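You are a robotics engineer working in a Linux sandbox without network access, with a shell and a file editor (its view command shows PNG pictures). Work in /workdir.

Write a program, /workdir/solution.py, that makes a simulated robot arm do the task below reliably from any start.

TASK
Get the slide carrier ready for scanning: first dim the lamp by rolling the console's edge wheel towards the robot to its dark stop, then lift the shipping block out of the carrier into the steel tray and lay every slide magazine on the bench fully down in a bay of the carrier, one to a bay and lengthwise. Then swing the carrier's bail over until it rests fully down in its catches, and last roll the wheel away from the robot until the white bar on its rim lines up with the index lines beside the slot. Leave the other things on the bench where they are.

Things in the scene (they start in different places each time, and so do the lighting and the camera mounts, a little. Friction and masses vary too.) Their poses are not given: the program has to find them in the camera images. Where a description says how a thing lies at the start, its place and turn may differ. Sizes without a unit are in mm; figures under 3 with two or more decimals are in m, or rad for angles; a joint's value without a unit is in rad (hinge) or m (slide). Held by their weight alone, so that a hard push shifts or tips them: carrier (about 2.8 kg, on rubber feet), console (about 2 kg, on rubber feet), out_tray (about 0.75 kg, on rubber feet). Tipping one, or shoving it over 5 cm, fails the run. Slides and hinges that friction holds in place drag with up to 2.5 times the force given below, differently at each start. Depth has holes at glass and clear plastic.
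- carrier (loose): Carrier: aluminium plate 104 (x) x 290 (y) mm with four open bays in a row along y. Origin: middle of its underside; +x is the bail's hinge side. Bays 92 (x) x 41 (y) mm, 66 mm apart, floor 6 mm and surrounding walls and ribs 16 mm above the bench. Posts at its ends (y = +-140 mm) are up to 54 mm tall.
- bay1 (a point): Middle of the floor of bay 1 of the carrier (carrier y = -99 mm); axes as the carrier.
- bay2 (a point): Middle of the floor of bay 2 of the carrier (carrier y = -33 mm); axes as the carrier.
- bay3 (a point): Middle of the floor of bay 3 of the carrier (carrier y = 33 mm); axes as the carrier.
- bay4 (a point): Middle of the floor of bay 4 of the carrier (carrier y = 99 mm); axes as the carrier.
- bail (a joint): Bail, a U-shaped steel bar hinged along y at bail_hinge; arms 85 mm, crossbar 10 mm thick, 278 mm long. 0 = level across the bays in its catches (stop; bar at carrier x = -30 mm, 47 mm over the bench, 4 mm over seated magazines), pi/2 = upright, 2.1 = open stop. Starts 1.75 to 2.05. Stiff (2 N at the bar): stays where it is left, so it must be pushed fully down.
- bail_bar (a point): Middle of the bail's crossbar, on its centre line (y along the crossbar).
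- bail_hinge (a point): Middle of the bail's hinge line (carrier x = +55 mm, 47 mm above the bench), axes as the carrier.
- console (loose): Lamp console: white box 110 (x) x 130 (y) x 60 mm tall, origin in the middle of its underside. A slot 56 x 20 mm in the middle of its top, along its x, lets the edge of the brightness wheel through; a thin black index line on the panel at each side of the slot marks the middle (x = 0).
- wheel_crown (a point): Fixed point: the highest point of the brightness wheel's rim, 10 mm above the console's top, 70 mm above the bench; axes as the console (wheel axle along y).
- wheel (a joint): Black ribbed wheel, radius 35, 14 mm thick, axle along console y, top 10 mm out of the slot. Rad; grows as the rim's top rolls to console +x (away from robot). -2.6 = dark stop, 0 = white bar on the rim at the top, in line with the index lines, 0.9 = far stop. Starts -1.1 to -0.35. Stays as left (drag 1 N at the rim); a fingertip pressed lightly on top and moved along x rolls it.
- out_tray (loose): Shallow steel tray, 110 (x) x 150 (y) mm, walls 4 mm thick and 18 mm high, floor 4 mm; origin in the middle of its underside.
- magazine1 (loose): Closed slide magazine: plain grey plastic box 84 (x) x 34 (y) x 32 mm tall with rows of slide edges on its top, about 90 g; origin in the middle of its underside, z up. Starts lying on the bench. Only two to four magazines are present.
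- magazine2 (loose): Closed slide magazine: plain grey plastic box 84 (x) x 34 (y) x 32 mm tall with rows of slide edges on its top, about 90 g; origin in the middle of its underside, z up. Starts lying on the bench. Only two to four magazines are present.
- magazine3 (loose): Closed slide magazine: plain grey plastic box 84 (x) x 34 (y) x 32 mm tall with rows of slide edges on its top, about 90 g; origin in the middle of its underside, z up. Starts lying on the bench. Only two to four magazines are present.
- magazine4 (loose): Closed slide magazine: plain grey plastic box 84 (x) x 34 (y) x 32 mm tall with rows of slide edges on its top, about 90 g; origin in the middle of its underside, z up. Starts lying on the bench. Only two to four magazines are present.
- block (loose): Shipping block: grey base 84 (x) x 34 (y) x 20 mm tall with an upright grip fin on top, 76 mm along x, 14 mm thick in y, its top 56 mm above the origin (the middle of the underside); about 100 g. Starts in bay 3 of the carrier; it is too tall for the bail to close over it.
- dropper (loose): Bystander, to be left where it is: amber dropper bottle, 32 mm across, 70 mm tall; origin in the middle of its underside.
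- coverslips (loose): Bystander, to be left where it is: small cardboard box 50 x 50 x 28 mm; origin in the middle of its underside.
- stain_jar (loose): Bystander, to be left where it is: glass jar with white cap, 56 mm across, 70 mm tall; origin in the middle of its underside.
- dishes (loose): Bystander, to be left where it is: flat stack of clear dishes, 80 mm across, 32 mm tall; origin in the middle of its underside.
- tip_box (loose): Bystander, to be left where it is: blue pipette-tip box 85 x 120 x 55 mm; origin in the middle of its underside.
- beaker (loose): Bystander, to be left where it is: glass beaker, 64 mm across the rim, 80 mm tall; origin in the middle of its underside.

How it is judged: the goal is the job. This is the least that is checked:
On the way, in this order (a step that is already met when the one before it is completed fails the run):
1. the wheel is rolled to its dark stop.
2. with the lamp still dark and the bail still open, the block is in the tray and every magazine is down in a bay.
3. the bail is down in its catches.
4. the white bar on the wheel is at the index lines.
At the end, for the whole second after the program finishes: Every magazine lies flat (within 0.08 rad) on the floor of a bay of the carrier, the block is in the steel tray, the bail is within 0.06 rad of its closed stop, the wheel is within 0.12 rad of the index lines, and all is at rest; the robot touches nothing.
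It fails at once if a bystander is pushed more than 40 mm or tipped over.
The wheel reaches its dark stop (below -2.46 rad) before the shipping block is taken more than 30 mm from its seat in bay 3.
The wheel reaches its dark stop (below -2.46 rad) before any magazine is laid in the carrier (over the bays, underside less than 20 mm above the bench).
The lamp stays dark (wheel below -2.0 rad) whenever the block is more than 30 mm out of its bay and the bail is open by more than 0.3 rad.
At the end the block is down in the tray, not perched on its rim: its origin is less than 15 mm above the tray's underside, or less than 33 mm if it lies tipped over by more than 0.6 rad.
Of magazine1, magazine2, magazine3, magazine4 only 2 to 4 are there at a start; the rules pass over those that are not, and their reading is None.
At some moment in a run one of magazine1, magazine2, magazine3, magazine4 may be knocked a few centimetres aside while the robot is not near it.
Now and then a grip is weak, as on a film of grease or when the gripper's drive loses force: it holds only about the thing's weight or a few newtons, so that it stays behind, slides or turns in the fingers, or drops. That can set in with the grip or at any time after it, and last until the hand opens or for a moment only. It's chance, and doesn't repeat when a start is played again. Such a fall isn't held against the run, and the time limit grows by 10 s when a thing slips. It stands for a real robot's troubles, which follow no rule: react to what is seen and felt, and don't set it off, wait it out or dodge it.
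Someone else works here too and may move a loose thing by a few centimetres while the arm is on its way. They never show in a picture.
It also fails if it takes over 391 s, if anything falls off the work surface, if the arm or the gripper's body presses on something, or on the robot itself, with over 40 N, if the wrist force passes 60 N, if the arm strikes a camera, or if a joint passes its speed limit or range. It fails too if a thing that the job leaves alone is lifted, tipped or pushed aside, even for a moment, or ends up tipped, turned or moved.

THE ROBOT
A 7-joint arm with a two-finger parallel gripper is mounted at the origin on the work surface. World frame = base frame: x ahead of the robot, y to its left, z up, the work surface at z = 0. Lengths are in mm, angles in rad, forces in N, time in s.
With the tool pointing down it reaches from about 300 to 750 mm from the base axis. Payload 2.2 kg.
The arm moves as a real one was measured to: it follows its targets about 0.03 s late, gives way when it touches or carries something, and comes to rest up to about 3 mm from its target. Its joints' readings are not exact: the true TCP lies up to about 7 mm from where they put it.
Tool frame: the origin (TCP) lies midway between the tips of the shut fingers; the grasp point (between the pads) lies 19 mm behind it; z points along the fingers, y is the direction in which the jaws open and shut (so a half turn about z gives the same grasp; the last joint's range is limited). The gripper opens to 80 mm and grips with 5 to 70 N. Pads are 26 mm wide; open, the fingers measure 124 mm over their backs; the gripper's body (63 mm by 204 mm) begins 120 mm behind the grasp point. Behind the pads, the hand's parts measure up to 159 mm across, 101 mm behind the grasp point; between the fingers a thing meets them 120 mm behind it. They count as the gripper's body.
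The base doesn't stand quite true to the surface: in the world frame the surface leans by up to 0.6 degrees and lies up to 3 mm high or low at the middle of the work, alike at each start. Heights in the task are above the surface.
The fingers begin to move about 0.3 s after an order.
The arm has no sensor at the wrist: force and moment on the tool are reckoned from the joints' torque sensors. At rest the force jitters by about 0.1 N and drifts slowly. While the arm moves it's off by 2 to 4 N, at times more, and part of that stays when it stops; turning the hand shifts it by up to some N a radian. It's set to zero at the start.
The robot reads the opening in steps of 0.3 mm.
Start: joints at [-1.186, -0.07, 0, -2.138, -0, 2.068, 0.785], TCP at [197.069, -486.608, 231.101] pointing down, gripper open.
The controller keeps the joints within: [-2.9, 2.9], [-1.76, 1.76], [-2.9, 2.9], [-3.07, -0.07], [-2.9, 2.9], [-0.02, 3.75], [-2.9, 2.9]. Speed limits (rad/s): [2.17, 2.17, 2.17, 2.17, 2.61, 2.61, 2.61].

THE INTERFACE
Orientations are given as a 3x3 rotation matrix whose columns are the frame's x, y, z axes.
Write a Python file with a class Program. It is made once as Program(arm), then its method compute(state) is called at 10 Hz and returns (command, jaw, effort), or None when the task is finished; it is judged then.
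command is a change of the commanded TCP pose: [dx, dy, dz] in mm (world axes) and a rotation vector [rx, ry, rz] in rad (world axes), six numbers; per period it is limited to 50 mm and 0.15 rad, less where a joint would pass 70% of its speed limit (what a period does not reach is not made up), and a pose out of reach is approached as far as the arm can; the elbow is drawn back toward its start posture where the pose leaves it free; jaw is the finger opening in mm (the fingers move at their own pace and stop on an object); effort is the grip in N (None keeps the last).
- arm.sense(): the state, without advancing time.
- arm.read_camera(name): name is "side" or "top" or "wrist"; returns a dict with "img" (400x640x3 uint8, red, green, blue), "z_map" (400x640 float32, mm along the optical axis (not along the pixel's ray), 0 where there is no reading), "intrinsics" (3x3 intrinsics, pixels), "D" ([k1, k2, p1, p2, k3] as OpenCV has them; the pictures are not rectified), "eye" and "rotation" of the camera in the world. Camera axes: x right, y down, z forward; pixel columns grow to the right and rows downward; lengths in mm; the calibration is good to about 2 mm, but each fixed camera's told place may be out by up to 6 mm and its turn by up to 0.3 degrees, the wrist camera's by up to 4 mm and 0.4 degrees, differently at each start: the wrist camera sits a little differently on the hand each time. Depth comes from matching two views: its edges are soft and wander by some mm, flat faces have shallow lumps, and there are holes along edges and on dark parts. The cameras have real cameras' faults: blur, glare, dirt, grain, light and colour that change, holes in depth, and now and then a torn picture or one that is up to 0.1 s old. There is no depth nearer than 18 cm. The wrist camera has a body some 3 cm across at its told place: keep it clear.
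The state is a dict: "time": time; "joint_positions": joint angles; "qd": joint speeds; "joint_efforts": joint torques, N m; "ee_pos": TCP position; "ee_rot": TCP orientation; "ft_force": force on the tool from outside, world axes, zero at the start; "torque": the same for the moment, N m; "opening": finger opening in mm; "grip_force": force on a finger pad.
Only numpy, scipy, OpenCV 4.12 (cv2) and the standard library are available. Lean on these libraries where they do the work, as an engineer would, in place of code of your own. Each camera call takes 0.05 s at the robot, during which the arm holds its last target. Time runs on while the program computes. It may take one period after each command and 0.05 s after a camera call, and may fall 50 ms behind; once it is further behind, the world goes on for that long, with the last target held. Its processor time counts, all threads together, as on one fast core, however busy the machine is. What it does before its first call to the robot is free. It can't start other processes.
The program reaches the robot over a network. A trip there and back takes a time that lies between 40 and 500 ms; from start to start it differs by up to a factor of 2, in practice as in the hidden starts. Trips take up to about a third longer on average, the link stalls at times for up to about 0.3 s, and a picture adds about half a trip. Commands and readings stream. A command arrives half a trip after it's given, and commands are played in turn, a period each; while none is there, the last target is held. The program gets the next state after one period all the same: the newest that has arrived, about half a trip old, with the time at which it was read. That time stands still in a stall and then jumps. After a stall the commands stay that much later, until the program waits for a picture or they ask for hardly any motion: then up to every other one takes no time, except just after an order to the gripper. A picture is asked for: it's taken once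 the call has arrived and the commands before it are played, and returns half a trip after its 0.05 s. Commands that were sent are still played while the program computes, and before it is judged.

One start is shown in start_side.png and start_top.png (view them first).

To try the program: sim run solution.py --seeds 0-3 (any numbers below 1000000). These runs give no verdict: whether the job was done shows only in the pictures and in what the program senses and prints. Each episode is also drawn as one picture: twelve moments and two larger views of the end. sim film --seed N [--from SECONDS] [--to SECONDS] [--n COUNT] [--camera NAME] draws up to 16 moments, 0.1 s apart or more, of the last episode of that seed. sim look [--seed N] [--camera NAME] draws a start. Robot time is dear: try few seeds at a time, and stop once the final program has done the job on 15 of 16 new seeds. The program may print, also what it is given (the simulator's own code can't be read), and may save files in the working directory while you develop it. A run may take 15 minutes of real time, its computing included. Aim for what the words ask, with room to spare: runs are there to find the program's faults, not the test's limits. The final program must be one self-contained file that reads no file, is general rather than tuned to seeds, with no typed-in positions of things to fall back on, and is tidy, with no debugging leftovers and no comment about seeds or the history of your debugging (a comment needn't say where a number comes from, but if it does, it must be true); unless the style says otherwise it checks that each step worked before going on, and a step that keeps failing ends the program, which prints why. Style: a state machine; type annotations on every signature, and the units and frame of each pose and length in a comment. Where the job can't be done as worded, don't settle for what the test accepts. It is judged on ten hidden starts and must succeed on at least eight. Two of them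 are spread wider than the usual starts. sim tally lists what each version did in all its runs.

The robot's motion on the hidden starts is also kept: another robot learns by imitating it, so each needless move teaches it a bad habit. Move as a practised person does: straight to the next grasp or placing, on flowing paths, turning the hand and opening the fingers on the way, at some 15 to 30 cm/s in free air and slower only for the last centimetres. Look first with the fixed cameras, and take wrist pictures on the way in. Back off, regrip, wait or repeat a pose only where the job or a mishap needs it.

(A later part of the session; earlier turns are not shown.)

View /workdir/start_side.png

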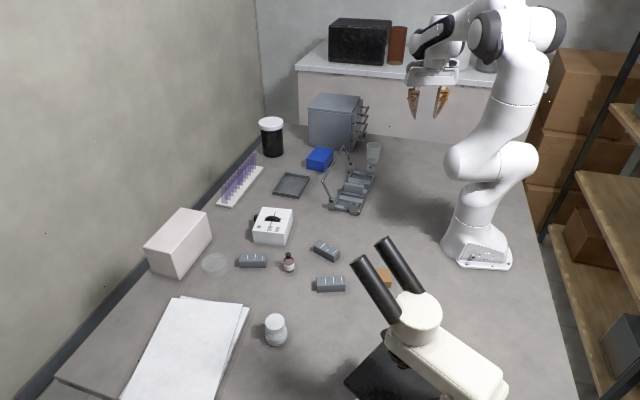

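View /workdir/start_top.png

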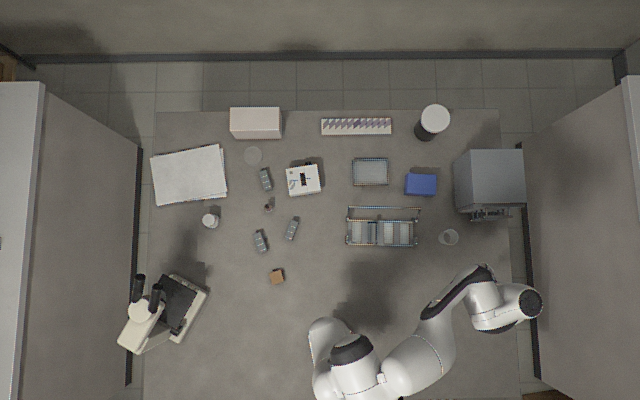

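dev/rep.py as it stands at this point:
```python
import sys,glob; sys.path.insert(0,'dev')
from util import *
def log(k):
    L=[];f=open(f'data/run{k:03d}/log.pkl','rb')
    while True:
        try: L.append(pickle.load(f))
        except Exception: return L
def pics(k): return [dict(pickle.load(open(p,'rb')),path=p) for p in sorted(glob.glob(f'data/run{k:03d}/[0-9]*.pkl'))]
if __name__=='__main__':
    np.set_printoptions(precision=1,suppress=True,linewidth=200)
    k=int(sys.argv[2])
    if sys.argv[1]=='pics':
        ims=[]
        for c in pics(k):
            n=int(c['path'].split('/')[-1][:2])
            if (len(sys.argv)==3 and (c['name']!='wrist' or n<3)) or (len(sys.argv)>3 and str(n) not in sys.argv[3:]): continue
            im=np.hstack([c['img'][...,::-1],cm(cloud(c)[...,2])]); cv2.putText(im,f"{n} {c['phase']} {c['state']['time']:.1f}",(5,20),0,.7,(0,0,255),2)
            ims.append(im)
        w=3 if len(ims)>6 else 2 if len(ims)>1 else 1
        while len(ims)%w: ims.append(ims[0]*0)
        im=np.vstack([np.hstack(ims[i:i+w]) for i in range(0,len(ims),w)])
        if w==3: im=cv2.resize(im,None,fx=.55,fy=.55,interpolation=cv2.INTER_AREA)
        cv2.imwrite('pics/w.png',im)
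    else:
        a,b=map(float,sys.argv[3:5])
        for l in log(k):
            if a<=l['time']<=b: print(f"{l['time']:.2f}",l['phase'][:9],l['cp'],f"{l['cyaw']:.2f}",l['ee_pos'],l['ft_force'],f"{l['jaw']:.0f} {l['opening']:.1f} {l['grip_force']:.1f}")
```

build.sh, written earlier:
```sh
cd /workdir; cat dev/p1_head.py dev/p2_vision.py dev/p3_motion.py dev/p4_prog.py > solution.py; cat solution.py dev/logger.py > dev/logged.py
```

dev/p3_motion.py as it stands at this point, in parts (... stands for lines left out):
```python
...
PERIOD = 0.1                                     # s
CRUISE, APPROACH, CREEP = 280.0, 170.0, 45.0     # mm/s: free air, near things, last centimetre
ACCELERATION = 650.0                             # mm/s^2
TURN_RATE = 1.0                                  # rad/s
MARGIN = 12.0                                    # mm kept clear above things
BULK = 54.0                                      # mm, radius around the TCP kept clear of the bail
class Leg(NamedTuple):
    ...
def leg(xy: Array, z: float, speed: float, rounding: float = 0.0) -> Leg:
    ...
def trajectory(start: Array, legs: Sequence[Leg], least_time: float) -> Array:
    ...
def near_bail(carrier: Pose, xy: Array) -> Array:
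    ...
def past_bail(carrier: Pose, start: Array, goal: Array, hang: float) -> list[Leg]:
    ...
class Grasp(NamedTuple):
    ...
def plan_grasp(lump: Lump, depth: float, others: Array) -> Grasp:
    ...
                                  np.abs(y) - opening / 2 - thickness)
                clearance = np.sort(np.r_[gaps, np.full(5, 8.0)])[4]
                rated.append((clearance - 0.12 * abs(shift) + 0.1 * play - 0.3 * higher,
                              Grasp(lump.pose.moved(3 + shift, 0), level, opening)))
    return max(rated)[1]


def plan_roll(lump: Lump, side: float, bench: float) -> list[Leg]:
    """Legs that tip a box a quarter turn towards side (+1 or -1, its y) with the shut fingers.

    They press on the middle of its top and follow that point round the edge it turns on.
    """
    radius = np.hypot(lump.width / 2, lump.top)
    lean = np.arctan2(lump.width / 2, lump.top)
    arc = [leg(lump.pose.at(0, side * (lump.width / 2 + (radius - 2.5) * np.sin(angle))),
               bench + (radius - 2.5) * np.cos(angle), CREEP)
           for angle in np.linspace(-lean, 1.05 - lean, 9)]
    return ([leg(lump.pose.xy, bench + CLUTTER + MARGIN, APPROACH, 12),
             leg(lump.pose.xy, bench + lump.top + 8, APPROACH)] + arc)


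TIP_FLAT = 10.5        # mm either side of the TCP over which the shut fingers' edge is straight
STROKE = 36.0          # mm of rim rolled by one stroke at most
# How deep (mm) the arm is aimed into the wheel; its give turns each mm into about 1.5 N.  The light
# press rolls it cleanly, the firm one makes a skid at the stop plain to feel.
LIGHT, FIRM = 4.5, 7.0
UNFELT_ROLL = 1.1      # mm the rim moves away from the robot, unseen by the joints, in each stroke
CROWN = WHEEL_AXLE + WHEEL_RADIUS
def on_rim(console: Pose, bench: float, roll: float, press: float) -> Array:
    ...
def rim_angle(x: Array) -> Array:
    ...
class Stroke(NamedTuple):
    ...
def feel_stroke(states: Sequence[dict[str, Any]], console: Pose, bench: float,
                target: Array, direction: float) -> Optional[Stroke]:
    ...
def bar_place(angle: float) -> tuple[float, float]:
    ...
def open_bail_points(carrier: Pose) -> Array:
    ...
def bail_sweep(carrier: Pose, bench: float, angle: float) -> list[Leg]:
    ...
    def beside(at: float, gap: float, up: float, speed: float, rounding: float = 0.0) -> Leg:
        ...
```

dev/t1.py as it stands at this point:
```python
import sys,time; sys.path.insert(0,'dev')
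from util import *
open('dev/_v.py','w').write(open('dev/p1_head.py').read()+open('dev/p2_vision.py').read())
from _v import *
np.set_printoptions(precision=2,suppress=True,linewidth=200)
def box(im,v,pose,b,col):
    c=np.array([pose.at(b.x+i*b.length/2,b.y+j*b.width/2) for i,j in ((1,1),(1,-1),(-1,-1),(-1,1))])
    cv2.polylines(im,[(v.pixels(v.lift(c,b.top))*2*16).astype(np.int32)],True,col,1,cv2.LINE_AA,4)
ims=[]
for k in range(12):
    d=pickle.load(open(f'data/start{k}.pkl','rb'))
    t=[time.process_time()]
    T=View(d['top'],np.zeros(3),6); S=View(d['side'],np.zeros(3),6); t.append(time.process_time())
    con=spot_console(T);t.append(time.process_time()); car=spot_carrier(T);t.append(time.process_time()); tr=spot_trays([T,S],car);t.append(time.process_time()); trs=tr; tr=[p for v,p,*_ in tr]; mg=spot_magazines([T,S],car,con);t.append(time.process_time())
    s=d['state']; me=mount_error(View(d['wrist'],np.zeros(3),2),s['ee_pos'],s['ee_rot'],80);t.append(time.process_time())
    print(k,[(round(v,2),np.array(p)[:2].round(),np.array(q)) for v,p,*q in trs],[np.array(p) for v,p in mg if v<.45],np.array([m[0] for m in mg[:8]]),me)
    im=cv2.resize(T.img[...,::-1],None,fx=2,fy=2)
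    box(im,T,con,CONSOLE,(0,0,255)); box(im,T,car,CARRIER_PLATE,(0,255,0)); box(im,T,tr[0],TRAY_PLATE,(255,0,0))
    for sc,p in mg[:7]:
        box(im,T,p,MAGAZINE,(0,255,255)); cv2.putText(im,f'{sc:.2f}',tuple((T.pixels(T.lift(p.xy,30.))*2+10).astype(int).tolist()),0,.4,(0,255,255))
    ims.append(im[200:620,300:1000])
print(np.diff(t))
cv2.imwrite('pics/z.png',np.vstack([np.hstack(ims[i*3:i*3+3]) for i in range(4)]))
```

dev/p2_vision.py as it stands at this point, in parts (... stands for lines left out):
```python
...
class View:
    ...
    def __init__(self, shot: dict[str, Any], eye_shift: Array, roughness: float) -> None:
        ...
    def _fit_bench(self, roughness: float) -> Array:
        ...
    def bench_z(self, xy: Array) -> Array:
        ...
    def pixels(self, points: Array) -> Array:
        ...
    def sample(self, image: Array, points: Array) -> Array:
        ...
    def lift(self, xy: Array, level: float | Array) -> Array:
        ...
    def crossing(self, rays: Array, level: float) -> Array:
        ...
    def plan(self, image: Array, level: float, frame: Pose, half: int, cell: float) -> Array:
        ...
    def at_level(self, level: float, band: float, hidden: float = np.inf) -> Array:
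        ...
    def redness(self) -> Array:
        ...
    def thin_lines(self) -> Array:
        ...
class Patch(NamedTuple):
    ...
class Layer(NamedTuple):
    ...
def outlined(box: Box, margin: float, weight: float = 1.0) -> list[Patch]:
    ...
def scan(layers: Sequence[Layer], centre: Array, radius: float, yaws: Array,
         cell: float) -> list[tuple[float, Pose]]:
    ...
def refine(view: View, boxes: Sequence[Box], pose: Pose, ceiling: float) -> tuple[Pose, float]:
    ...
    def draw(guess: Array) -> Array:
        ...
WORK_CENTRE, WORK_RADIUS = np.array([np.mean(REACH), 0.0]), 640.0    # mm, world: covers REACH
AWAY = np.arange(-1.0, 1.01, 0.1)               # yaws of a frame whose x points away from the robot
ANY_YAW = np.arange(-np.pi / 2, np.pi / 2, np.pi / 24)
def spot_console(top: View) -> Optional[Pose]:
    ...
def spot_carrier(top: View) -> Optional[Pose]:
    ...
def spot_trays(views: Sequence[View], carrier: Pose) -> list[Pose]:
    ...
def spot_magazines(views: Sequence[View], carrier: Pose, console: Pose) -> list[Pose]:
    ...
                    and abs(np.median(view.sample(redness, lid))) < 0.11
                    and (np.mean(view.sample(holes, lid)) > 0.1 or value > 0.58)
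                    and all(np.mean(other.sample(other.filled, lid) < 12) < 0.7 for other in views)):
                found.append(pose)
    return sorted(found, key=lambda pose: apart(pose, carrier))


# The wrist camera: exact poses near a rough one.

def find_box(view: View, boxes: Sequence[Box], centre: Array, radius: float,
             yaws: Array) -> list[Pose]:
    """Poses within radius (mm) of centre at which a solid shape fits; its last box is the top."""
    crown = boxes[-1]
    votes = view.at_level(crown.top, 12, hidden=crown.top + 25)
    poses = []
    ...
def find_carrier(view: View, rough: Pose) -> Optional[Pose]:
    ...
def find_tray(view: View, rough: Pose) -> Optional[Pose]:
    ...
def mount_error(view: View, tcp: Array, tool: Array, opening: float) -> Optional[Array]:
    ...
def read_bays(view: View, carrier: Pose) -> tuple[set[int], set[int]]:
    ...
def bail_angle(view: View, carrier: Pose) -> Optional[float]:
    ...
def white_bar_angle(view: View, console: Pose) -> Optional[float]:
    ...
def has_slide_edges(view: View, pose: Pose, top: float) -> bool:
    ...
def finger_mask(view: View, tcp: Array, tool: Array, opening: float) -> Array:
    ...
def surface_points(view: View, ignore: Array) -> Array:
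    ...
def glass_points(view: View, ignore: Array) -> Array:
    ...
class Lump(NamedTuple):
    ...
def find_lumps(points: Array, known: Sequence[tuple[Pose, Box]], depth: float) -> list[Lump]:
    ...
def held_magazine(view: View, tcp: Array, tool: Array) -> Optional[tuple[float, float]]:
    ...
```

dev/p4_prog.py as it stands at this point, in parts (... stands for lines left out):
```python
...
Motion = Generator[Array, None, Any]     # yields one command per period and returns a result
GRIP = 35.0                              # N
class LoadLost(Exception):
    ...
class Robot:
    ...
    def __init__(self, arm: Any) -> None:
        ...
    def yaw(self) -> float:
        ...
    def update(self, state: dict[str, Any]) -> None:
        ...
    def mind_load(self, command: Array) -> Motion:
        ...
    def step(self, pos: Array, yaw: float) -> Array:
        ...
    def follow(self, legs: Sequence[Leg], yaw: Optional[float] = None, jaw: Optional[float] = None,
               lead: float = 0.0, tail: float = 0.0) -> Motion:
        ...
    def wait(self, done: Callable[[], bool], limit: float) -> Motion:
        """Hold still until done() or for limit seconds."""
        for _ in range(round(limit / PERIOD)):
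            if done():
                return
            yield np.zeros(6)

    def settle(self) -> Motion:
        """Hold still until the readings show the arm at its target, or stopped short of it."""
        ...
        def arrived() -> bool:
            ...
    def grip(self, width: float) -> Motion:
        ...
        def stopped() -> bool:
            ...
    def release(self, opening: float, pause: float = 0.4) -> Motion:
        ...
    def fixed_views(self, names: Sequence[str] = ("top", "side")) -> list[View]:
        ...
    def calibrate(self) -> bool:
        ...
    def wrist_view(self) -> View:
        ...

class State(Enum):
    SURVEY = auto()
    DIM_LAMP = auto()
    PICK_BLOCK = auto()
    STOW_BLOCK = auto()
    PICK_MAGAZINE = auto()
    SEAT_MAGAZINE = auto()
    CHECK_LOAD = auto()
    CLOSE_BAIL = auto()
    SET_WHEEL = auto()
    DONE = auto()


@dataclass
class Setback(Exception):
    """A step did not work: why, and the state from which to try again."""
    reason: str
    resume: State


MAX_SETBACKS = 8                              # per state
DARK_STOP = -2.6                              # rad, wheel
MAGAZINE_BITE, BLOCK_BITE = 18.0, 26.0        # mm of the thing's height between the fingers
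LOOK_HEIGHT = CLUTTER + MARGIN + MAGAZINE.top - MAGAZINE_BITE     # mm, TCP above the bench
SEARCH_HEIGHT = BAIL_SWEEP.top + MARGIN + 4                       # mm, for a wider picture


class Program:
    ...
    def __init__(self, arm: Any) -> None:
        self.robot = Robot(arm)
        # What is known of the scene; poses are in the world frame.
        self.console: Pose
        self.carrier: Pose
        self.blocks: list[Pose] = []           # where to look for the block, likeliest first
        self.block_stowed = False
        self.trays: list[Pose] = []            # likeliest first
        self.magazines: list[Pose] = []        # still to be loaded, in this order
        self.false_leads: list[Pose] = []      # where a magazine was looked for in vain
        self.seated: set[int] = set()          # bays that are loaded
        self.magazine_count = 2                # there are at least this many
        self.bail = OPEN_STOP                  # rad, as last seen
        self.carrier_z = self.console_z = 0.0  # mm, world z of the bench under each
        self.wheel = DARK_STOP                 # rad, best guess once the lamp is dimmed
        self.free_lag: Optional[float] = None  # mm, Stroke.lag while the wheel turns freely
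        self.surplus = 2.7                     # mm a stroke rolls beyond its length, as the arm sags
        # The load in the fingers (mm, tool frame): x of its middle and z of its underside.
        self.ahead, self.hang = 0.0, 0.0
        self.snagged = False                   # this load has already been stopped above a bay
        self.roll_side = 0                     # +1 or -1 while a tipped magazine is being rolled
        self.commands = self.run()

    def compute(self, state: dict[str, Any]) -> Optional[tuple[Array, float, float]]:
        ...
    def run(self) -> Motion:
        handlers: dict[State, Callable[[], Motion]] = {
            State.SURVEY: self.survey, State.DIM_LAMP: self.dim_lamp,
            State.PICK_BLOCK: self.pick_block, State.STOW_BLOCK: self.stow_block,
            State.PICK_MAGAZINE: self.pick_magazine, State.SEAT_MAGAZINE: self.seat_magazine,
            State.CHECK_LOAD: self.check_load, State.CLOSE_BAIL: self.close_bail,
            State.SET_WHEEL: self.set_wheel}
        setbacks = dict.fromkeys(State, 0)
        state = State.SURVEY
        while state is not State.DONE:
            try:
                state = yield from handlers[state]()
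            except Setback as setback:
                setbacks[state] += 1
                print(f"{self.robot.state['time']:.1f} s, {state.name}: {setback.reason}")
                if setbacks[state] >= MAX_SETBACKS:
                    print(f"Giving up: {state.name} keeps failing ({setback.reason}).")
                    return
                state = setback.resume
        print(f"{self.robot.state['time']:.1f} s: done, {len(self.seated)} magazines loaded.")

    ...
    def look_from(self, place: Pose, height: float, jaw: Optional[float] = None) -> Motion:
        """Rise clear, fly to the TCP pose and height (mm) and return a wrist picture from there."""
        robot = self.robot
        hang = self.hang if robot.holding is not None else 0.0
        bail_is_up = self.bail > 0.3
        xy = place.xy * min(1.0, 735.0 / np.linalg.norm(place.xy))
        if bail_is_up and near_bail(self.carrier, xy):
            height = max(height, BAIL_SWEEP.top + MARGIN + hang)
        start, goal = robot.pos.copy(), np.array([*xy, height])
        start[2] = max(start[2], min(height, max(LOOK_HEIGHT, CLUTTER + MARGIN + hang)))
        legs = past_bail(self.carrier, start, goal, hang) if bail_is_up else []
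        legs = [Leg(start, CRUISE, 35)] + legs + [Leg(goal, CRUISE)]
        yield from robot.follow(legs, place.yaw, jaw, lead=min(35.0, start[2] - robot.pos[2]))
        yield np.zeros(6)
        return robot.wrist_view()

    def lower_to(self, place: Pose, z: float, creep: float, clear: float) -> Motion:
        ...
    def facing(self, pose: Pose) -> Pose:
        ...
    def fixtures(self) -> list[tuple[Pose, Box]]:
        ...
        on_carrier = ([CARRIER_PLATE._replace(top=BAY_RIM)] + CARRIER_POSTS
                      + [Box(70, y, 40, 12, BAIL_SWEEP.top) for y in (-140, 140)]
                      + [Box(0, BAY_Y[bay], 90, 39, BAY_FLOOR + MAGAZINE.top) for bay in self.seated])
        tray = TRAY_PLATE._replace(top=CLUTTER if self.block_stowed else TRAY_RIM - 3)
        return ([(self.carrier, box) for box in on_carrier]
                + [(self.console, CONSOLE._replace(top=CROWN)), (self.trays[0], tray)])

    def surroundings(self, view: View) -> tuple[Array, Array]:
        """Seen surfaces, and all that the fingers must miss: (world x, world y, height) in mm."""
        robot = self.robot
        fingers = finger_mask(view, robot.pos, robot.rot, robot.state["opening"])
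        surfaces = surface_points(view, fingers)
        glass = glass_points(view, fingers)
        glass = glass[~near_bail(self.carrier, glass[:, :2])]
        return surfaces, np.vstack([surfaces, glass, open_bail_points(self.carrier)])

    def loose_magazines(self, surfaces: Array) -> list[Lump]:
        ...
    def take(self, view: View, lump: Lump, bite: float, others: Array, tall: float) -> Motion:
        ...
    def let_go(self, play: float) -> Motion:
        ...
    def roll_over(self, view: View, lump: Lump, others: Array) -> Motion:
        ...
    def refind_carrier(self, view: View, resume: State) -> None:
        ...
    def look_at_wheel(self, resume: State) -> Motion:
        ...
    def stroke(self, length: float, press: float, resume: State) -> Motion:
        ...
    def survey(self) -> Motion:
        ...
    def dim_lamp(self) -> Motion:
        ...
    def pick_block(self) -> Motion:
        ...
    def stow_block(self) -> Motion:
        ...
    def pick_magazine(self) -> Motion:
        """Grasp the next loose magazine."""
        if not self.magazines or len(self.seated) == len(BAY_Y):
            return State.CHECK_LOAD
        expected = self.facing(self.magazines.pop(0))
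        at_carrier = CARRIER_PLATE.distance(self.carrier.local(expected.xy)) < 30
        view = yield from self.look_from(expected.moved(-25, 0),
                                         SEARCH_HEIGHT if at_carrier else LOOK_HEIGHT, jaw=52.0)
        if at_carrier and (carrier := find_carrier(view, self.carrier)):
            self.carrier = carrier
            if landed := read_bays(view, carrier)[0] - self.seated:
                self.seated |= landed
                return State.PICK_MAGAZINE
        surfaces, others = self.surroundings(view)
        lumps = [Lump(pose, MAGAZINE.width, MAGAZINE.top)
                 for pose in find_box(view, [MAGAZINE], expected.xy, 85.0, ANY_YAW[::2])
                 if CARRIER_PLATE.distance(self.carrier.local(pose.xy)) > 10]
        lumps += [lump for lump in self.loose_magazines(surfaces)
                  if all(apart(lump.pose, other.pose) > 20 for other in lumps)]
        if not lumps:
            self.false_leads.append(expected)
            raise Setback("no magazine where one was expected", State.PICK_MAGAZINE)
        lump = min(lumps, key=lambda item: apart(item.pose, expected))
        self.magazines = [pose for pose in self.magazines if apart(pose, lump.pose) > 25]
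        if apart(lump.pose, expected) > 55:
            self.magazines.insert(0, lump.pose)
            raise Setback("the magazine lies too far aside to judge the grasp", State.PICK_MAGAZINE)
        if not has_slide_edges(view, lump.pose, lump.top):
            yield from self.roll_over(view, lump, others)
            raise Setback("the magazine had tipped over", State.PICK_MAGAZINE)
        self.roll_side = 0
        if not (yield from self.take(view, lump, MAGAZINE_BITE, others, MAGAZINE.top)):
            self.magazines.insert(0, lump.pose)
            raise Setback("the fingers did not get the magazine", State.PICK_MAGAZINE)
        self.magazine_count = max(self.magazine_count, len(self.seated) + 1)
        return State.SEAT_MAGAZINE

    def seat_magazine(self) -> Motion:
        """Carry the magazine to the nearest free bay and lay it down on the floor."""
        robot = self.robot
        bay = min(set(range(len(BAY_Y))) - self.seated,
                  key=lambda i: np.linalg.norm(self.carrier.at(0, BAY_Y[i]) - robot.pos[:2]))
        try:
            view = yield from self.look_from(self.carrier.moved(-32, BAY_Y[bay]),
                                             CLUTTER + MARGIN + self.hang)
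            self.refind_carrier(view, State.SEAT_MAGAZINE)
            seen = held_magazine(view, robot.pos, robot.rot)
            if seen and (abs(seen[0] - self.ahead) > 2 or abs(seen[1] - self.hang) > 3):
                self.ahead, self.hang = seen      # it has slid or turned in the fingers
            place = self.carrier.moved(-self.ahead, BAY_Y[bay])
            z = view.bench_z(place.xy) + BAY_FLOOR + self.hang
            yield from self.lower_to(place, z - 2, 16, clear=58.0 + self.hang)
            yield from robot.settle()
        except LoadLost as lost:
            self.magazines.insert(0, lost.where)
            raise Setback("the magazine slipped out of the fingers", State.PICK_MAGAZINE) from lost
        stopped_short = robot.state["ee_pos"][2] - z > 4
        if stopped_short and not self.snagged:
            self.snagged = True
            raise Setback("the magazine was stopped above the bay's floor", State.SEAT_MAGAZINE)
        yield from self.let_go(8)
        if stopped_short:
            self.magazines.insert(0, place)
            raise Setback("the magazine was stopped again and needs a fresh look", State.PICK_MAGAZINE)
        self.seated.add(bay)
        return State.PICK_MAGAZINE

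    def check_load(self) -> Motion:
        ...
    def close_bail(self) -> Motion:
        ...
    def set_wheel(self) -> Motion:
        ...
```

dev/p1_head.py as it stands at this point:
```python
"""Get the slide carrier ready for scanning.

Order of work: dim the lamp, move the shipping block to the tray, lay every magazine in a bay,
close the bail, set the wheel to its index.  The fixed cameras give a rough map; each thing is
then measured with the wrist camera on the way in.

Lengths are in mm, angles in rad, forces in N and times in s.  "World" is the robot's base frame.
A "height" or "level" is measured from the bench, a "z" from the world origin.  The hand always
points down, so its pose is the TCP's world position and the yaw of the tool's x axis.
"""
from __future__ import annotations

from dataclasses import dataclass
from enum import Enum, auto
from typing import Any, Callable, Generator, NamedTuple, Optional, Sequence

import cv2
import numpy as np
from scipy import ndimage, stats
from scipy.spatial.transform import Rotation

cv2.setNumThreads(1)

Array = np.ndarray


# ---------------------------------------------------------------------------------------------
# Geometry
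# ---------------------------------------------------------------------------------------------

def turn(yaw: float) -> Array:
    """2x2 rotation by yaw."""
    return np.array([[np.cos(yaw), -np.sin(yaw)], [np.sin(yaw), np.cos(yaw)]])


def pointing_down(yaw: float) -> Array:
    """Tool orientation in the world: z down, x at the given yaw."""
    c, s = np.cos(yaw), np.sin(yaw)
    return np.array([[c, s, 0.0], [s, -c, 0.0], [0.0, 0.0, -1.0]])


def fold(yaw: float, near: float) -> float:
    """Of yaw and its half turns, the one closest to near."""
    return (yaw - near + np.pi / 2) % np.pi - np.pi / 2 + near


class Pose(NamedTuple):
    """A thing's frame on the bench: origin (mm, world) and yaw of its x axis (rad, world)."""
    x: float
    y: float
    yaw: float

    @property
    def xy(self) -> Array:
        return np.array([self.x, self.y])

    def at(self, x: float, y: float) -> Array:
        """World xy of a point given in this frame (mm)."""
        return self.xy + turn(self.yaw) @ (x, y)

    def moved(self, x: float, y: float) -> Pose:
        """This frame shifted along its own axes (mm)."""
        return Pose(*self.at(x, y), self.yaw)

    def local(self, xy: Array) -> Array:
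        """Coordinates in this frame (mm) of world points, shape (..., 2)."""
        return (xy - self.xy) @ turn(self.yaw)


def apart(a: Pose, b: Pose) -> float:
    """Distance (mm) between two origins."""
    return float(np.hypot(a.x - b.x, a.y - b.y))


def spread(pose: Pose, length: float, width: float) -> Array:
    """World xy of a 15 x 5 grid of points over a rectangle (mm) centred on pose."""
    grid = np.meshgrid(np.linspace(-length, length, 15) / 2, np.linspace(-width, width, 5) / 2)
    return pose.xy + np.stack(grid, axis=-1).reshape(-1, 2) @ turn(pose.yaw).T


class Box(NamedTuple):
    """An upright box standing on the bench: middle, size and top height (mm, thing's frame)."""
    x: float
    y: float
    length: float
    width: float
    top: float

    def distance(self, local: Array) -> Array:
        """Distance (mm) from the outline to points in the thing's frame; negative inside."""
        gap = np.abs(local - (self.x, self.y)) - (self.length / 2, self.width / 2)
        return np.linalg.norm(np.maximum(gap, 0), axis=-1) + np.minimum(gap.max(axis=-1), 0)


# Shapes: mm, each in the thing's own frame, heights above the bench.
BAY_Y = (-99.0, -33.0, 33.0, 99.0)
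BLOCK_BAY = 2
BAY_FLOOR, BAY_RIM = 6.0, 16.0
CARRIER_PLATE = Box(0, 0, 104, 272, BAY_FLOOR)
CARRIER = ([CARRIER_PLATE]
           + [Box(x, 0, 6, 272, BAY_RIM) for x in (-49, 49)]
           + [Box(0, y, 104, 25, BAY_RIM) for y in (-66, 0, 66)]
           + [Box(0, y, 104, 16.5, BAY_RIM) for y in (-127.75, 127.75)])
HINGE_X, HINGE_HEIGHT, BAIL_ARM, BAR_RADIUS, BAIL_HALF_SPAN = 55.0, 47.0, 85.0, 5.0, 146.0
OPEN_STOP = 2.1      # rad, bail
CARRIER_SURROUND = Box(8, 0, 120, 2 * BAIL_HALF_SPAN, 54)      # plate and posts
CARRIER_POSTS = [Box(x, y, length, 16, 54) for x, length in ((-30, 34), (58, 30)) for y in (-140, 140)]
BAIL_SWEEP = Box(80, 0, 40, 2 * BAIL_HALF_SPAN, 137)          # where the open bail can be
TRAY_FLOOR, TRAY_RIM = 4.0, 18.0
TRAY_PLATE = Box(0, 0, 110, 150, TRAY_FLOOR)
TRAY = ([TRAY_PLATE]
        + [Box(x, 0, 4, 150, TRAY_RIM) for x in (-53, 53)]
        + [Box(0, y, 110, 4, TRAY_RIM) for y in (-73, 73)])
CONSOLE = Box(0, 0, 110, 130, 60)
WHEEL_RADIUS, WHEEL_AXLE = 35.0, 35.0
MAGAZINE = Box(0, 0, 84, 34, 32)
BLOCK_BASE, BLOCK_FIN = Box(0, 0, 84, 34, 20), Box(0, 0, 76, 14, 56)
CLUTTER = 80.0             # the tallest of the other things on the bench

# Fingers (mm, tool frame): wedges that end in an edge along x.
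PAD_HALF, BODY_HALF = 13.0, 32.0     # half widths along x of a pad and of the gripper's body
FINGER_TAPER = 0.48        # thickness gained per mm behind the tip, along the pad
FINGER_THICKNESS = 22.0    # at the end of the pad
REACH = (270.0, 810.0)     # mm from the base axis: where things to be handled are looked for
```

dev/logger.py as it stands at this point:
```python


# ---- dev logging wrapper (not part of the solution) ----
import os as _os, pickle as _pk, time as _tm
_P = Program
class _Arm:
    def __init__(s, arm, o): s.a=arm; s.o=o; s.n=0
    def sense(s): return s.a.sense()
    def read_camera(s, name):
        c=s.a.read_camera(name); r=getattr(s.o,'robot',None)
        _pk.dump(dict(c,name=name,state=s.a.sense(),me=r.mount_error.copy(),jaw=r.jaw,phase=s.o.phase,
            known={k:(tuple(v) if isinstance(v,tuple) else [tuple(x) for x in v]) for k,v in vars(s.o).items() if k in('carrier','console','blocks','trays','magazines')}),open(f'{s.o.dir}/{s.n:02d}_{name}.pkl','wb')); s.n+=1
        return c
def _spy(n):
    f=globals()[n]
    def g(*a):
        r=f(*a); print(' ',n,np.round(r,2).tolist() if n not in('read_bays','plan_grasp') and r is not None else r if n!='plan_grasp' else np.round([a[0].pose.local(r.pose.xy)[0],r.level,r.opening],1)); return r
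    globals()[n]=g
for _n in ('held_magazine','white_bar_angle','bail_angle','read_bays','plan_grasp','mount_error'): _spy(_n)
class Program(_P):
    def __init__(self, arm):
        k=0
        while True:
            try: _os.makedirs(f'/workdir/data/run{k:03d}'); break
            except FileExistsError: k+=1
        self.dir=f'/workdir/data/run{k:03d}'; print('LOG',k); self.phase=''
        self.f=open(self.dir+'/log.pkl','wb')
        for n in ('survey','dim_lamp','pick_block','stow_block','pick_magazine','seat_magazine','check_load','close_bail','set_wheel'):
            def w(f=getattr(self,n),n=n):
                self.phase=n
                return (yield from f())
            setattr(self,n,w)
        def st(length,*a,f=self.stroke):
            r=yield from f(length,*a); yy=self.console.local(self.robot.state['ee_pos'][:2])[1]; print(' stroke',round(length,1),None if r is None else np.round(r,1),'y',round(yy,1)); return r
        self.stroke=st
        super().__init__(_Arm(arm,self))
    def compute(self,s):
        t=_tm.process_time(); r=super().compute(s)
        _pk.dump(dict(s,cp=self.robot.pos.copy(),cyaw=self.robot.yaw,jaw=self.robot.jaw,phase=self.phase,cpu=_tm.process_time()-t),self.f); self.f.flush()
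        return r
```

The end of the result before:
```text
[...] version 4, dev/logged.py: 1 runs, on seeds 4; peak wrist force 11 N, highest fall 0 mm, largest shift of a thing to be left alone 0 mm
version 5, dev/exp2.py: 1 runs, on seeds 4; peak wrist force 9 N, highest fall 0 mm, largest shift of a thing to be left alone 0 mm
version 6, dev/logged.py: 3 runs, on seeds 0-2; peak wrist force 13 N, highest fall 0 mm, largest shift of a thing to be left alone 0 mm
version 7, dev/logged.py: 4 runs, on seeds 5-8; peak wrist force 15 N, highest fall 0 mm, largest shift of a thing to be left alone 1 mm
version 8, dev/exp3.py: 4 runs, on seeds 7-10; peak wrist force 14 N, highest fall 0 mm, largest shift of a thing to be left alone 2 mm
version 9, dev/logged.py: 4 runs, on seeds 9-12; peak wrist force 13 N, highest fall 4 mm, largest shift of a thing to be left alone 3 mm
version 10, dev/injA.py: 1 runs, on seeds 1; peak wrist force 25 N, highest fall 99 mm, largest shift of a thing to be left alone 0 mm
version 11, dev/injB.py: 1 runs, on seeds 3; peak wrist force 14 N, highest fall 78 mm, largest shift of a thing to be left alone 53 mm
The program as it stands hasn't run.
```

```bash
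cd /workdir && grep -n "def let_go" -A 32 dev/p4_prog.py; python3 -c "import mujoco; print(mujoco.__version__)"; python3 -c "import pybullet"; sim --help 2>&1 | head -30
```

View /workdir/start_side.png

```bash
cd /workdir && python3 dev/rep.py pics 17; ls data/run017 data/run016
```

```text
307:    def let_go(self, play: float) -> Motion:
308-        """Open the fingers by play (mm) and meanwhile see if a waiting magazine has been moved."""
309-        robot = self.robot
310-        yield from robot.release(min(robot.holding + play, 80.0), 0.2 if self.magazines else 0.4)
311-        if not self.magazines:
312-            return
313-        seen = spot_magazines(robot.fixed_views(["top"]), self.carrier, self.console)
314-        new = [pose for pose in seen if all(apart(pose, known) > 25 for known in self.magazines)]
315-        for i, known in enumerate(self.magazines):
316-            nearest = min(seen if any(apart(pose, known) <= 25 for pose in seen) else new,
317-                          key=lambda pose: apart(pose, known), default=known)
318-            if apart(nearest, known) < 120:
319-                self.magazines[i] = nearest
320-
321-    def roll_over(self, view: View, lump: Lump, others: Array) -> Motion:
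322-        """Give a tipped magazine a quarter turn, always the same way, until it is upright."""
323-        robot = self.robot
324-        pose = self.facing(lump.pose)
325-        if self.roll_side == 0:
326-            near = pose.local(others[:, :2])
327-            near = near[(np.abs(near[:, 0]) < 50) & (np.abs(near[:, 1]) > lump.width / 2 + 4), 1]
328-            room = [np.sort(np.r_[side * near[side * near > 0], np.full(9, 200.0)])[8] for side in (-1, 1)]
329-            self.roll_side = 1 if room[1] > room[0] else -1
330-        robot.jaw = 0.0
331-        yield from robot.follow(plan_roll(lump._replace(pose=pose), self.roll_side, view.bench_z(pose.xy)),
332-                                pose.yaw, tail=50.0)
333-        self.magazines.insert(0, pose.moved(0, self.roll_side * MAGAZINE.width))
334-
335-    def refind_carrier(self, view: View, resume: State) -> None:
336-        """Measure the carrier in a wrist picture that ought to show it."""
337-        carrier = find_carrier(view, self.carrier)
338-        if carrier is None:
339-            self.carrier = spot_carrier(*self.robot.fixed_views(["top"])) or self.carrier
3.10.0
usage: sim [-h] {run,look,film,tally} ...

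positional arguments:
  {run,look,film,tally}

options:
  -h, --help            show this help message and exit
Traceback (most recent call last):
  File "<string>", line 1, in <module>
    import pybullet
ModuleNotFoundError: No module named 'pybullet'
```

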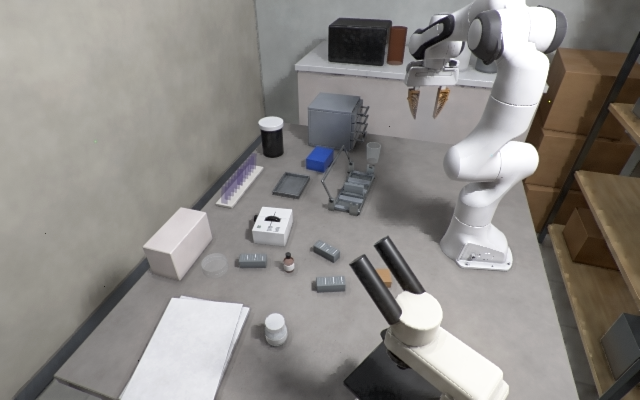

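```text
data/run016:
00_top.pkl
01_side.pkl
02_wrist.pkl
03_wrist.pkl
04_wrist.pkl
05_wrist.pkl
06_wrist.pkl
07_wrist.pkl
08_top.pkl
09_wrist.pkl
10_wrist.pkl
11_wrist.pkl
12_top.pkl
13_wrist.pkl
14_wrist.pkl
15_wrist.pkl
16_wrist.pkl
17_wrist.pkl
18_wrist.pkl
19_top.pkl
20_wrist.pkl
21_wrist.pkl
22_wrist.pkl
23_wrist.pkl
24_wrist.pkl
25_wrist.pkl
26_wrist.pkl
log.pkl

data/run017:
00_top.pkl
01_side.pkl
02_wrist.pkl
03_wrist.pkl
04_wrist.pkl
05_wrist.pkl
06_wrist.pkl
07_top.pkl
08_wrist.pkl
09_wrist.pkl
10_wrist.pkl
11_wrist.pkl
12_wrist.pkl
13_top.pkl
14_wrist.pkl
15_wrist.pkl
16_wrist.pkl
17_wrist.pkl
18_wrist.pkl
19_wrist.pkl
20_wrist.pkl
21_wrist.pkl
22_wrist.pkl
23_wrist.pkl
log.pkl
```

```bash
cd /workdir && cat > dev/toy.py <<'E'
import mujoco, numpy as np
def run(mub,muf,d,err,press,endang,tip=0.002,down=0):
    xml=f'''<mujoco><option timestep="0.001" cone="elliptic" impratio="5" integrator="implicitfast"/>
<asset><mesh name="w" vertex="-.011 -{tip} 0 .011 -{tip} 0 -.011 {tip} 0 .011 {tip} 0 -.013 -.022 .045 .013 -.022 .045 -.013 .022 .045 .013 .022 .045"/></asset>
<worldbody><geom type="plane" size="1 1 1" friction="{mub}"  solref="0.005 1"/>
<body pos="0 0 .017"><freejoint/><geom type="box" size=".042 .016 .017" mass=".09" friction="0.01" solref="0.005 1"/></body>
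<body gravcomp="1"><joint name="y" type="slide" axis="0 1 0" damping="120"/><joint name="z" type="slide" axis="0 0 1" damping="120"/><geom type="mesh" mesh="w" mass="3" friction="{muf}" solref="0.005 1"/></body></worldbody>
<actuator><position joint="y" kp="1500"/><position joint="z" kp="1500"/></actuator></mujoco>'''
    m=mujoco.MjModel.from_xml_string(xml); D=mujoco.MjData(m)
    r=np.hypot(d,34)-press; a0=np.arctan2(d,34)
    pts=[(16-d,44)]+[(16+r*np.sin(a),r*np.cos(a)) for a in np.linspace(-a0,endang,9)]
    if down: pts+=[(pts[-1][0]+2,pts[-1][1]-down)]
    pts+=[(pts[-1][0]+6,pts[-1][1]+3),(pts[-1][0]+6,70)]
    pts=np.array(pts)+err
    D.qpos[7:9]=pts[0]/1e3; fmax=0
    for a,b in zip(pts,pts[1:]):
        n=int(np.linalg.norm(b-a)/45*1000)+1
        for t in np.linspace(0,1,n):
            D.ctrl[:]=(a+t*(b-a))/1e3; mujoco.mj_step(m,D); fmax=max(fmax,np.abs(D.actuator_force).max())
    for _ in range(500): mujoco.mj_step(m,D)
    q=D.qpos[3:7]; return -np.degrees(2*np.arctan2(q[1],q[0])),D.qpos[1]*1e3
if __name__=='__main__':
  for d,press,endang,down in ((16,2.5,.6,0),(5,2.5,.9,0),(7,2.5,.9,0),(5,3.5,.9,0),(5,3.5,.6,10),(6,3,.7,8),(4,3,.7,8)):
    print(d,press,endang,down)
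    for mub in (.2,.3,.45,.7):
        R=[run(mub,muf,d,np.array(e),press,endang,down=down) for muf in (.7,1.1) for e in ((0,0),(2.5,0),(-2.5,0),(0,1.5),(0,-1.5))]
        print('  mu',mub,' '.join(f'{a:4.0f}/{y:3.0f}' for a,y in R))
E
python3 dev/toy.py
```

```text
16 2.5 0.6 0
  mu 0.2   -0/  2   -0/  2   -0/  2   -0/  0   -0/ 37   -0/  2   -0/  2   -0/  2   -0/  0   -0/ 37
  mu 0.3   -0/  2   -0/  2   -0/  1   -0/  0   -0/  9   -0/  2   -0/  2   -0/  2   -0/  0   -0/  9
  mu 0.45   -0/  1   90/ 33   -0/  1   -0/  0   90/ 37   -0/  1   90/ 33   -0/  1   -0/  0   90/ 37
  mu 0.7   90/ 33   90/ 33   -0/  0   -0/  0   90/ 33   90/ 33   90/ 33   90/ 33   -0/  0   90/ 33
5 2.5 0.9 0
  mu 0.2   -0/ 24   90/ 20   -0/ 34   90/ 22   90/ 32   -0/ 24   90/ 22   -0/ 34   90/ 22   90/ 33
  mu 0.3   90/ 23   90/ 26   90/ 16   90/ 25   90/ 20   90/ 24   90/ 27   90/ 19   90/ 25   90/ 22
  mu 0.45   90/ 27   90/ 30   90/ 24   90/ 29   90/ 25   90/ 27   90/ 30   90/ 24   90/ 29   90/ 25
  mu 0.7   90/ 31   90/ 33   90/ 30   90/ 33   90/ 29   90/ 31   90/ 33   90/ 30   90/ 33   90/ 29
7 2.5 0.9 0
  mu 0.2   -0/ 37   90/ 29   -0/ 37   90/ 23   -0/ 36   -0/ 36   90/ 29   -0/ 37   90/ 23   -0/ 36
  mu 0.3   90/ 22   90/ 26   -0/ 23   90/ 25   90/ 17   90/ 23   90/ 27   -0/ 23   90/ 25   90/ 20
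  mu 0.45   90/ 27   90/ 30   90/ 25   90/ 29   90/ 26   90/ 27   90/ 30   90/ 25   90/ 29   90/ 26
  mu 0.7   90/ 31   90/ 33   90/ 30   90/ 33   90/ 29   90/ 31   90/ 33   90/ 30   90/ 33   90/ 29
5 3.5 0.9 0
  mu 0.2   90/ 35   90/ 18   -0/ 33   -0/  8   90/ 26   90/ 44   90/ 18   -0/ 33   -0/  8   90/ 28
  mu 0.3   90/ 22   90/ 25   90/ 14   90/ 23   90/ 17   90/ 22   90/ 25   90/ 15   90/ 24   90/ 20
  mu 0.45   90/ 26   90/ 28   90/ 23   90/ 27   90/ 24   90/ 26   90/ 28   90/ 24   90/ 27   90/ 24
  mu 0.7   90/ 30   90/ 32   90/ 29   90/ 32   90/ 28   90/ 30   90/ 32   90/ 29   90/ 32   90/ 28
5 3.5 0.6 10
  mu 0.2   -0/ 23   90/ 11   -0/ 28   -0/ 22   -0/ 22   -0/ 23   90/ 12   -0/ 28   -0/ 22   -0/ 22
  mu 0.3   90/  9   90/ 13   90/  7   90/ 11   90/  9   90/ 10   90/ 14   90/  7   90/ 11   90/  9
  mu 0.45   90/ 20   90/ 23   90/ 18   90/ 21   90/ 20   90/ 21   90/ 22   90/ 19   90/ 21   90/ 20
  mu 0.7   90/ 24   90/ 26   90/ 26   90/ 26   90/ 23   90/ 25   90/ 25   90/ 25   90/ 25   90/ 24
6 3 0.7 8
  mu 0.2   -0/ 32   90/ 15   -0/ 33   -0/ 24   -0/ 32   -0/ 32   90/ 15   -0/ 32   -0/ 24   -0/ 32
  mu 0.3   90/ 13   90/ 16   -0/ 14   90/ 14   90/ 12   90/ 13   90/ 17   -0/ 14   90/ 15   90/ 12
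  mu 0.45   90/ 23   90/ 26   90/ 21   90/ 24   90/ 23   90/ 23   90/ 25   90/ 20   90/ 24   90/ 22
  mu 0.7   90/ 27   90/ 28   90/ 25   90/ 27   90/ 25   90/ 26   90/ 28   90/ 26   90/ 27   90/ 26
4 3 0.7 8
  mu 0.2   90/ 12   90/ 15   -0/ 30   90/ 12   90/ 12   90/ 12   90/ 14   -0/ 30   90/ 12   90/ 11
  mu 0.3   90/ 13   90/ 17   90/ 10   90/ 15   90/ 12   90/ 13   90/ 21   90/ 10   90/ 19   90/ 12
  mu 0.45   90/ 23   90/ 25   90/ 21   90/ 23   90/ 22   90/ 23   90/ 25   90/ 21   90/ 23   90/ 22
  mu 0.7   90/ 26   90/ 27   90/ 25   90/ 26   90/ 25   90/ 26   90/ 27   90/ 26   90/ 27   90/ 25
```

```bash
cd /workdir && python3 - <<'E'
import re
def sub(path,a,b):
    s=open(path).read(); assert s.count(a)==1,(path,a,s.count(a)); open(path,'w').write(s.replace(a,b))
def between(path,a,b,new):
    s=open(path).read(); i=s.index(a); j=s.index(b,i); open(path,'w').write(s[:i]+new+s[j:])
between('dev/p3_motion.py','def plan_roll','TIP_FLAT =','''def plan_roll(lump: Lump, side: float, bench: float) -> list[Leg]:
    """Legs that tip a box a quarter turn towards side (+1 or -1, its y) with the shut fingers.

    They press on its top just behind the edge, where it tips rather than slides, and follow that
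    point over.  bench is the world z (mm) of the bench there.
    """
    radius = lump.top - 3
    arc = [leg(lump.pose.at(0, side * (lump.width / 2 + radius * np.sin(angle))),
               bench + radius * np.cos(angle), CREEP) for angle in np.linspace(-0.14, 0.78, 8)]
    return [leg(arc[0].end, bench + CLUTTER, APPROACH, 15),
            leg(arc[0].end, bench + lump.top + 8, APPROACH), *arc,
            leg(arc[-1].end, arc[-1].end[2] - 6, CREEP)]


''')
sub('dev/p2_vision.py','''# The wrist camera: exact poses near a rough one.
''','''def spot_bare_bench(top: View, near: Array, known: Sequence[tuple[Pose, Box]]) -> Array:
    """World xy (mm) of a roomy patch of bench, clear of the known shapes, close to a point."""
    cell, half = 5.0, 70
    bare = np.abs(cv2.medianBlur(np.nan_to_num(top.filled, nan=99), 5)) < 10
    room = cell * ndimage.distance_transform_edt(
        np.pad(top.plan(bare.astype(np.uint8), 0.0, Pose(*near, 0.0), half - 1, cell), 1))
    offsets = cell * np.stack(np.meshgrid(*[np.arange(-half, half + 1)] * 2), axis=-1)
    xy = near + offsets
    for frame, box in known:
        room = np.minimum(room, box.distance(frame.local(xy)))
    handy = (xy[..., 0] > 250) & (np.abs(np.linalg.norm(xy, axis=-1) - 530) < 170)
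    rating = np.minimum(room, 100) * handy - 0.04 * np.linalg.norm(offsets, axis=-1)
    return xy.reshape(-1, 2)[np.argmax(rating)]


# The wrist camera: exact poses near a rough one.
''')
P='dev/p4_prog.py'
between(P,'    def roll_over','    def refind_carrier','''    def roll_over(self, view: View, lump: Lump, others: Array) -> Motion:
        """Give a tipped magazine a quarter turn, always the same way; False if there is no room."""
        robot = self.robot
        pose = self.facing(lump.pose)
        if self.roll_towards is None:      # most likely it tumbled on towards the carrier
            self.roll_towards = pose.xy - self.carrier.xy
        side = np.copysign(1, pose.local(pose.xy + self.roll_towards)[1])
        self.roll_towards = pose.at(0, side) - pose.xy
        lane = Box(0, side * 52, 110, 56, 0)
        if (np.sum(lane.distance(pose.local(others[:, :2])) < 0) > 15
                or any(box.distance(frame.local(pose.xy)) < 60 for frame, box in self.keep_off())):
            return False
        yield from robot.follow([leg(pose.xy, robot.pos[2], APPROACH)], pose.yaw, jaw=0.0)
        yield from robot.wait(lambda: robot.state["opening"] < 10, 1.5)
        yield from robot.follow(plan_roll(lump._replace(pose=pose), side, view.bench_z(pose.xy)))
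        self.magazines.insert(0, pose.moved(0, side * 22))
        return True

''')
sub(P,'''    def surroundings(self''','''    def keep_off(self) -> list[tuple[Pose, Box]]:
        """The shapes that a magazine must not be rolled or parked next to."""
        return self.fixtures() + [(self.carrier, BAIL_SWEEP)]

    def surroundings(self''')
between(P,'        if not has_slide_edges(view, lump.pose, lump.top):\n            yield from self.roll_over','    def seat_magazine','''        upright = has_slide_edges(view, lump.pose, lump.top)
        if not upright and (yield from self.roll_over(view, lump, others)):
            raise Setback("the magazine had tipped over", State.PICK_MAGAZINE)
        if not (yield from self.take(view, lump, MAGAZINE_BITE, others, MAGAZINE.top)):
            self.magazines.insert(0, lump.pose)
            raise Setback("the fingers did not get the magazine", State.PICK_MAGAZINE)
        self.magazine_count = max(self.magazine_count, len(self.seated) + 1)
        if not upright:
            return State.PARK_MAGAZINE
        self.roll_towards = None
        return State.SEAT_MAGAZINE

    def park_magazine(self) -> Motion:
        """Carry a tipped magazine to where there is room to roll it upright."""
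        robot = self.robot
        spot = spot_bare_bench(*robot.fixed_views(["top"]), robot.pos[:2], self.keep_off())
        place = Pose(*(spot - 20 * self.roll_towards), robot.yaw)
        try:
            view = yield from self.look_from(place, CLUTTER + MARGIN + self.hang)
            yield from self.lower_to(place, view.bench_z(place.xy) + self.hang, 12, clear=CLUTTER)
            yield from robot.settle()
            yield from robot.release(52.0)
        except LoadLost as lost:
            place = lost.where
        self.magazines.insert(0, place)
        raise Setback("the magazine had tipped over with no room to roll it", State.PICK_MAGAZINE)

''')
sub(P,"        self.roll_side = 0                     # +1 or -1 while a tipped magazine is being rolled\n","        self.roll_towards: Optional[Array] = None     # world xy direction for a tipped magazine\n")
sub(P,"    SEAT_MAGAZINE = auto()\n","    PARK_MAGAZINE = auto()\n    SEAT_MAGAZINE = auto()\n")
between(P,"            State.PICK_MAGAZINE: self.pick_magazine","        state = State.SURVEY","""            State.PICK_MAGAZINE: self.pick_magazine, State.PARK_MAGAZINE: self.park_magazine,
            State.SEAT_MAGAZINE: self.seat_magazine, State.CHECK_LOAD: self.check_load,
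            State.CLOSE_BAIL: self.close_bail, State.SET_WHEEL: self.set_wheel}
        setbacks: Counter[tuple[State, int]] = Counter()
""")
sub(P,"                setbacks[state] += 1\n","                step = state, len(self.seated)\n                setbacks[step] += 1\n")
sub(P,"if setbacks[state] >= MAX_SETBACKS","if setbacks[step] >= MAX_SETBACKS")
sub(P,"# per state\n","# per state and number of bays loaded\n")
sub('dev/p1_head.py',"from dataclasses","from collections import Counter\nfrom dataclasses")
sub(P,"""        robot = self.robot
        room = max(robot.pos[2] - clear, 0.0)
""","""        robot = self.robot
        if abs(place.yaw - robot.yaw) > 0.3:      # too far to turn on the way down
            yield from robot.follow([leg(place.xy, robot.pos[2], APPROACH)], place.yaw)
        room = max(robot.pos[2] - clear, 0.0)
""")
sub(P,"""        yield np.zeros(6)
        return robot.wrist_view()
""","""        yield np.zeros(6)
        yield from robot.wait(lambda: robot.state["opening"] > robot.jaw - 12, 1.0)
        return robot.wrist_view()
""")
sub('dev/logger.py',"'pick_magazine','seat","'pick_magazine','park_magazine','seat")
E
sh dev/build.sh; cat dev/t6.py; cat dev/util.py | head -40
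```

```text
import sys,time; sys.path.insert(0,'dev'); sys.path.insert(0,'.')
from rep import *
from solution import *
np.set_printoptions(precision=1,suppress=True,linewidth=200,legacy='1.25')
for k in map(int,sys.argv[1:]):
    P=pics(k); c0=[c for c in P if c['name']=='wrist'][0]; s=c0['state']; mp=(c0['eye']-s['ee_pos'])@s['ee_rot']; mt=s['ee_rot'].T@c0['rotation']
    out=[]
    for c in P:
        if c['name']=='wrist' and c['phase']=='seat_magazine':
            R=c['rotation']@mt.T; p=c['eye']-R@mp; V=View(c,R@c['me'],2); t=time.process_time(); r=held_magazine(V,p,R); out.append(r if r else (np.nan,np.nan)); t=time.process_time()-t
    print(k,np.array(out).T.tolist() and np.array(out).T.ravel(),round(t,3))
import pickle,cv2,numpy as np
def rays(c):
    u,v=np.meshgrid(np.arange(640,dtype=np.float32),np.arange(400,dtype=np.float32))
    n=cv2.undistortPoints(np.stack([u,v],-1).reshape(-1,1,2),c['intrinsics'],c['D']).reshape(400,640,2)
    return np.concatenate([n,np.ones((400,640,1))],-1)
def cloud(c):
    P=(rays(c)*c['z_map'][...,None])@c['rotation'].T+c['eye']
    P[c['z_map']<=0]=np.nan
    return P
def proj(c,P):
    Q=(np.asarray(P,float).reshape(-1,3)-c['eye'])@c['rotation']
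    return cv2.projectPoints(Q,np.zeros(3),np.zeros(3),c['intrinsics'],c['D'])[0].reshape(-1,2)
def cm(h,lo=-10,hi=90):
    im=cv2.applyColorMap((np.clip((np.nan_to_num(h,nan=lo)-lo)/(hi-lo),0,1)*255).astype(np.uint8),cv2.COLORMAP_TURBO)
    im[np.isnan(h)]=0
    return im
```

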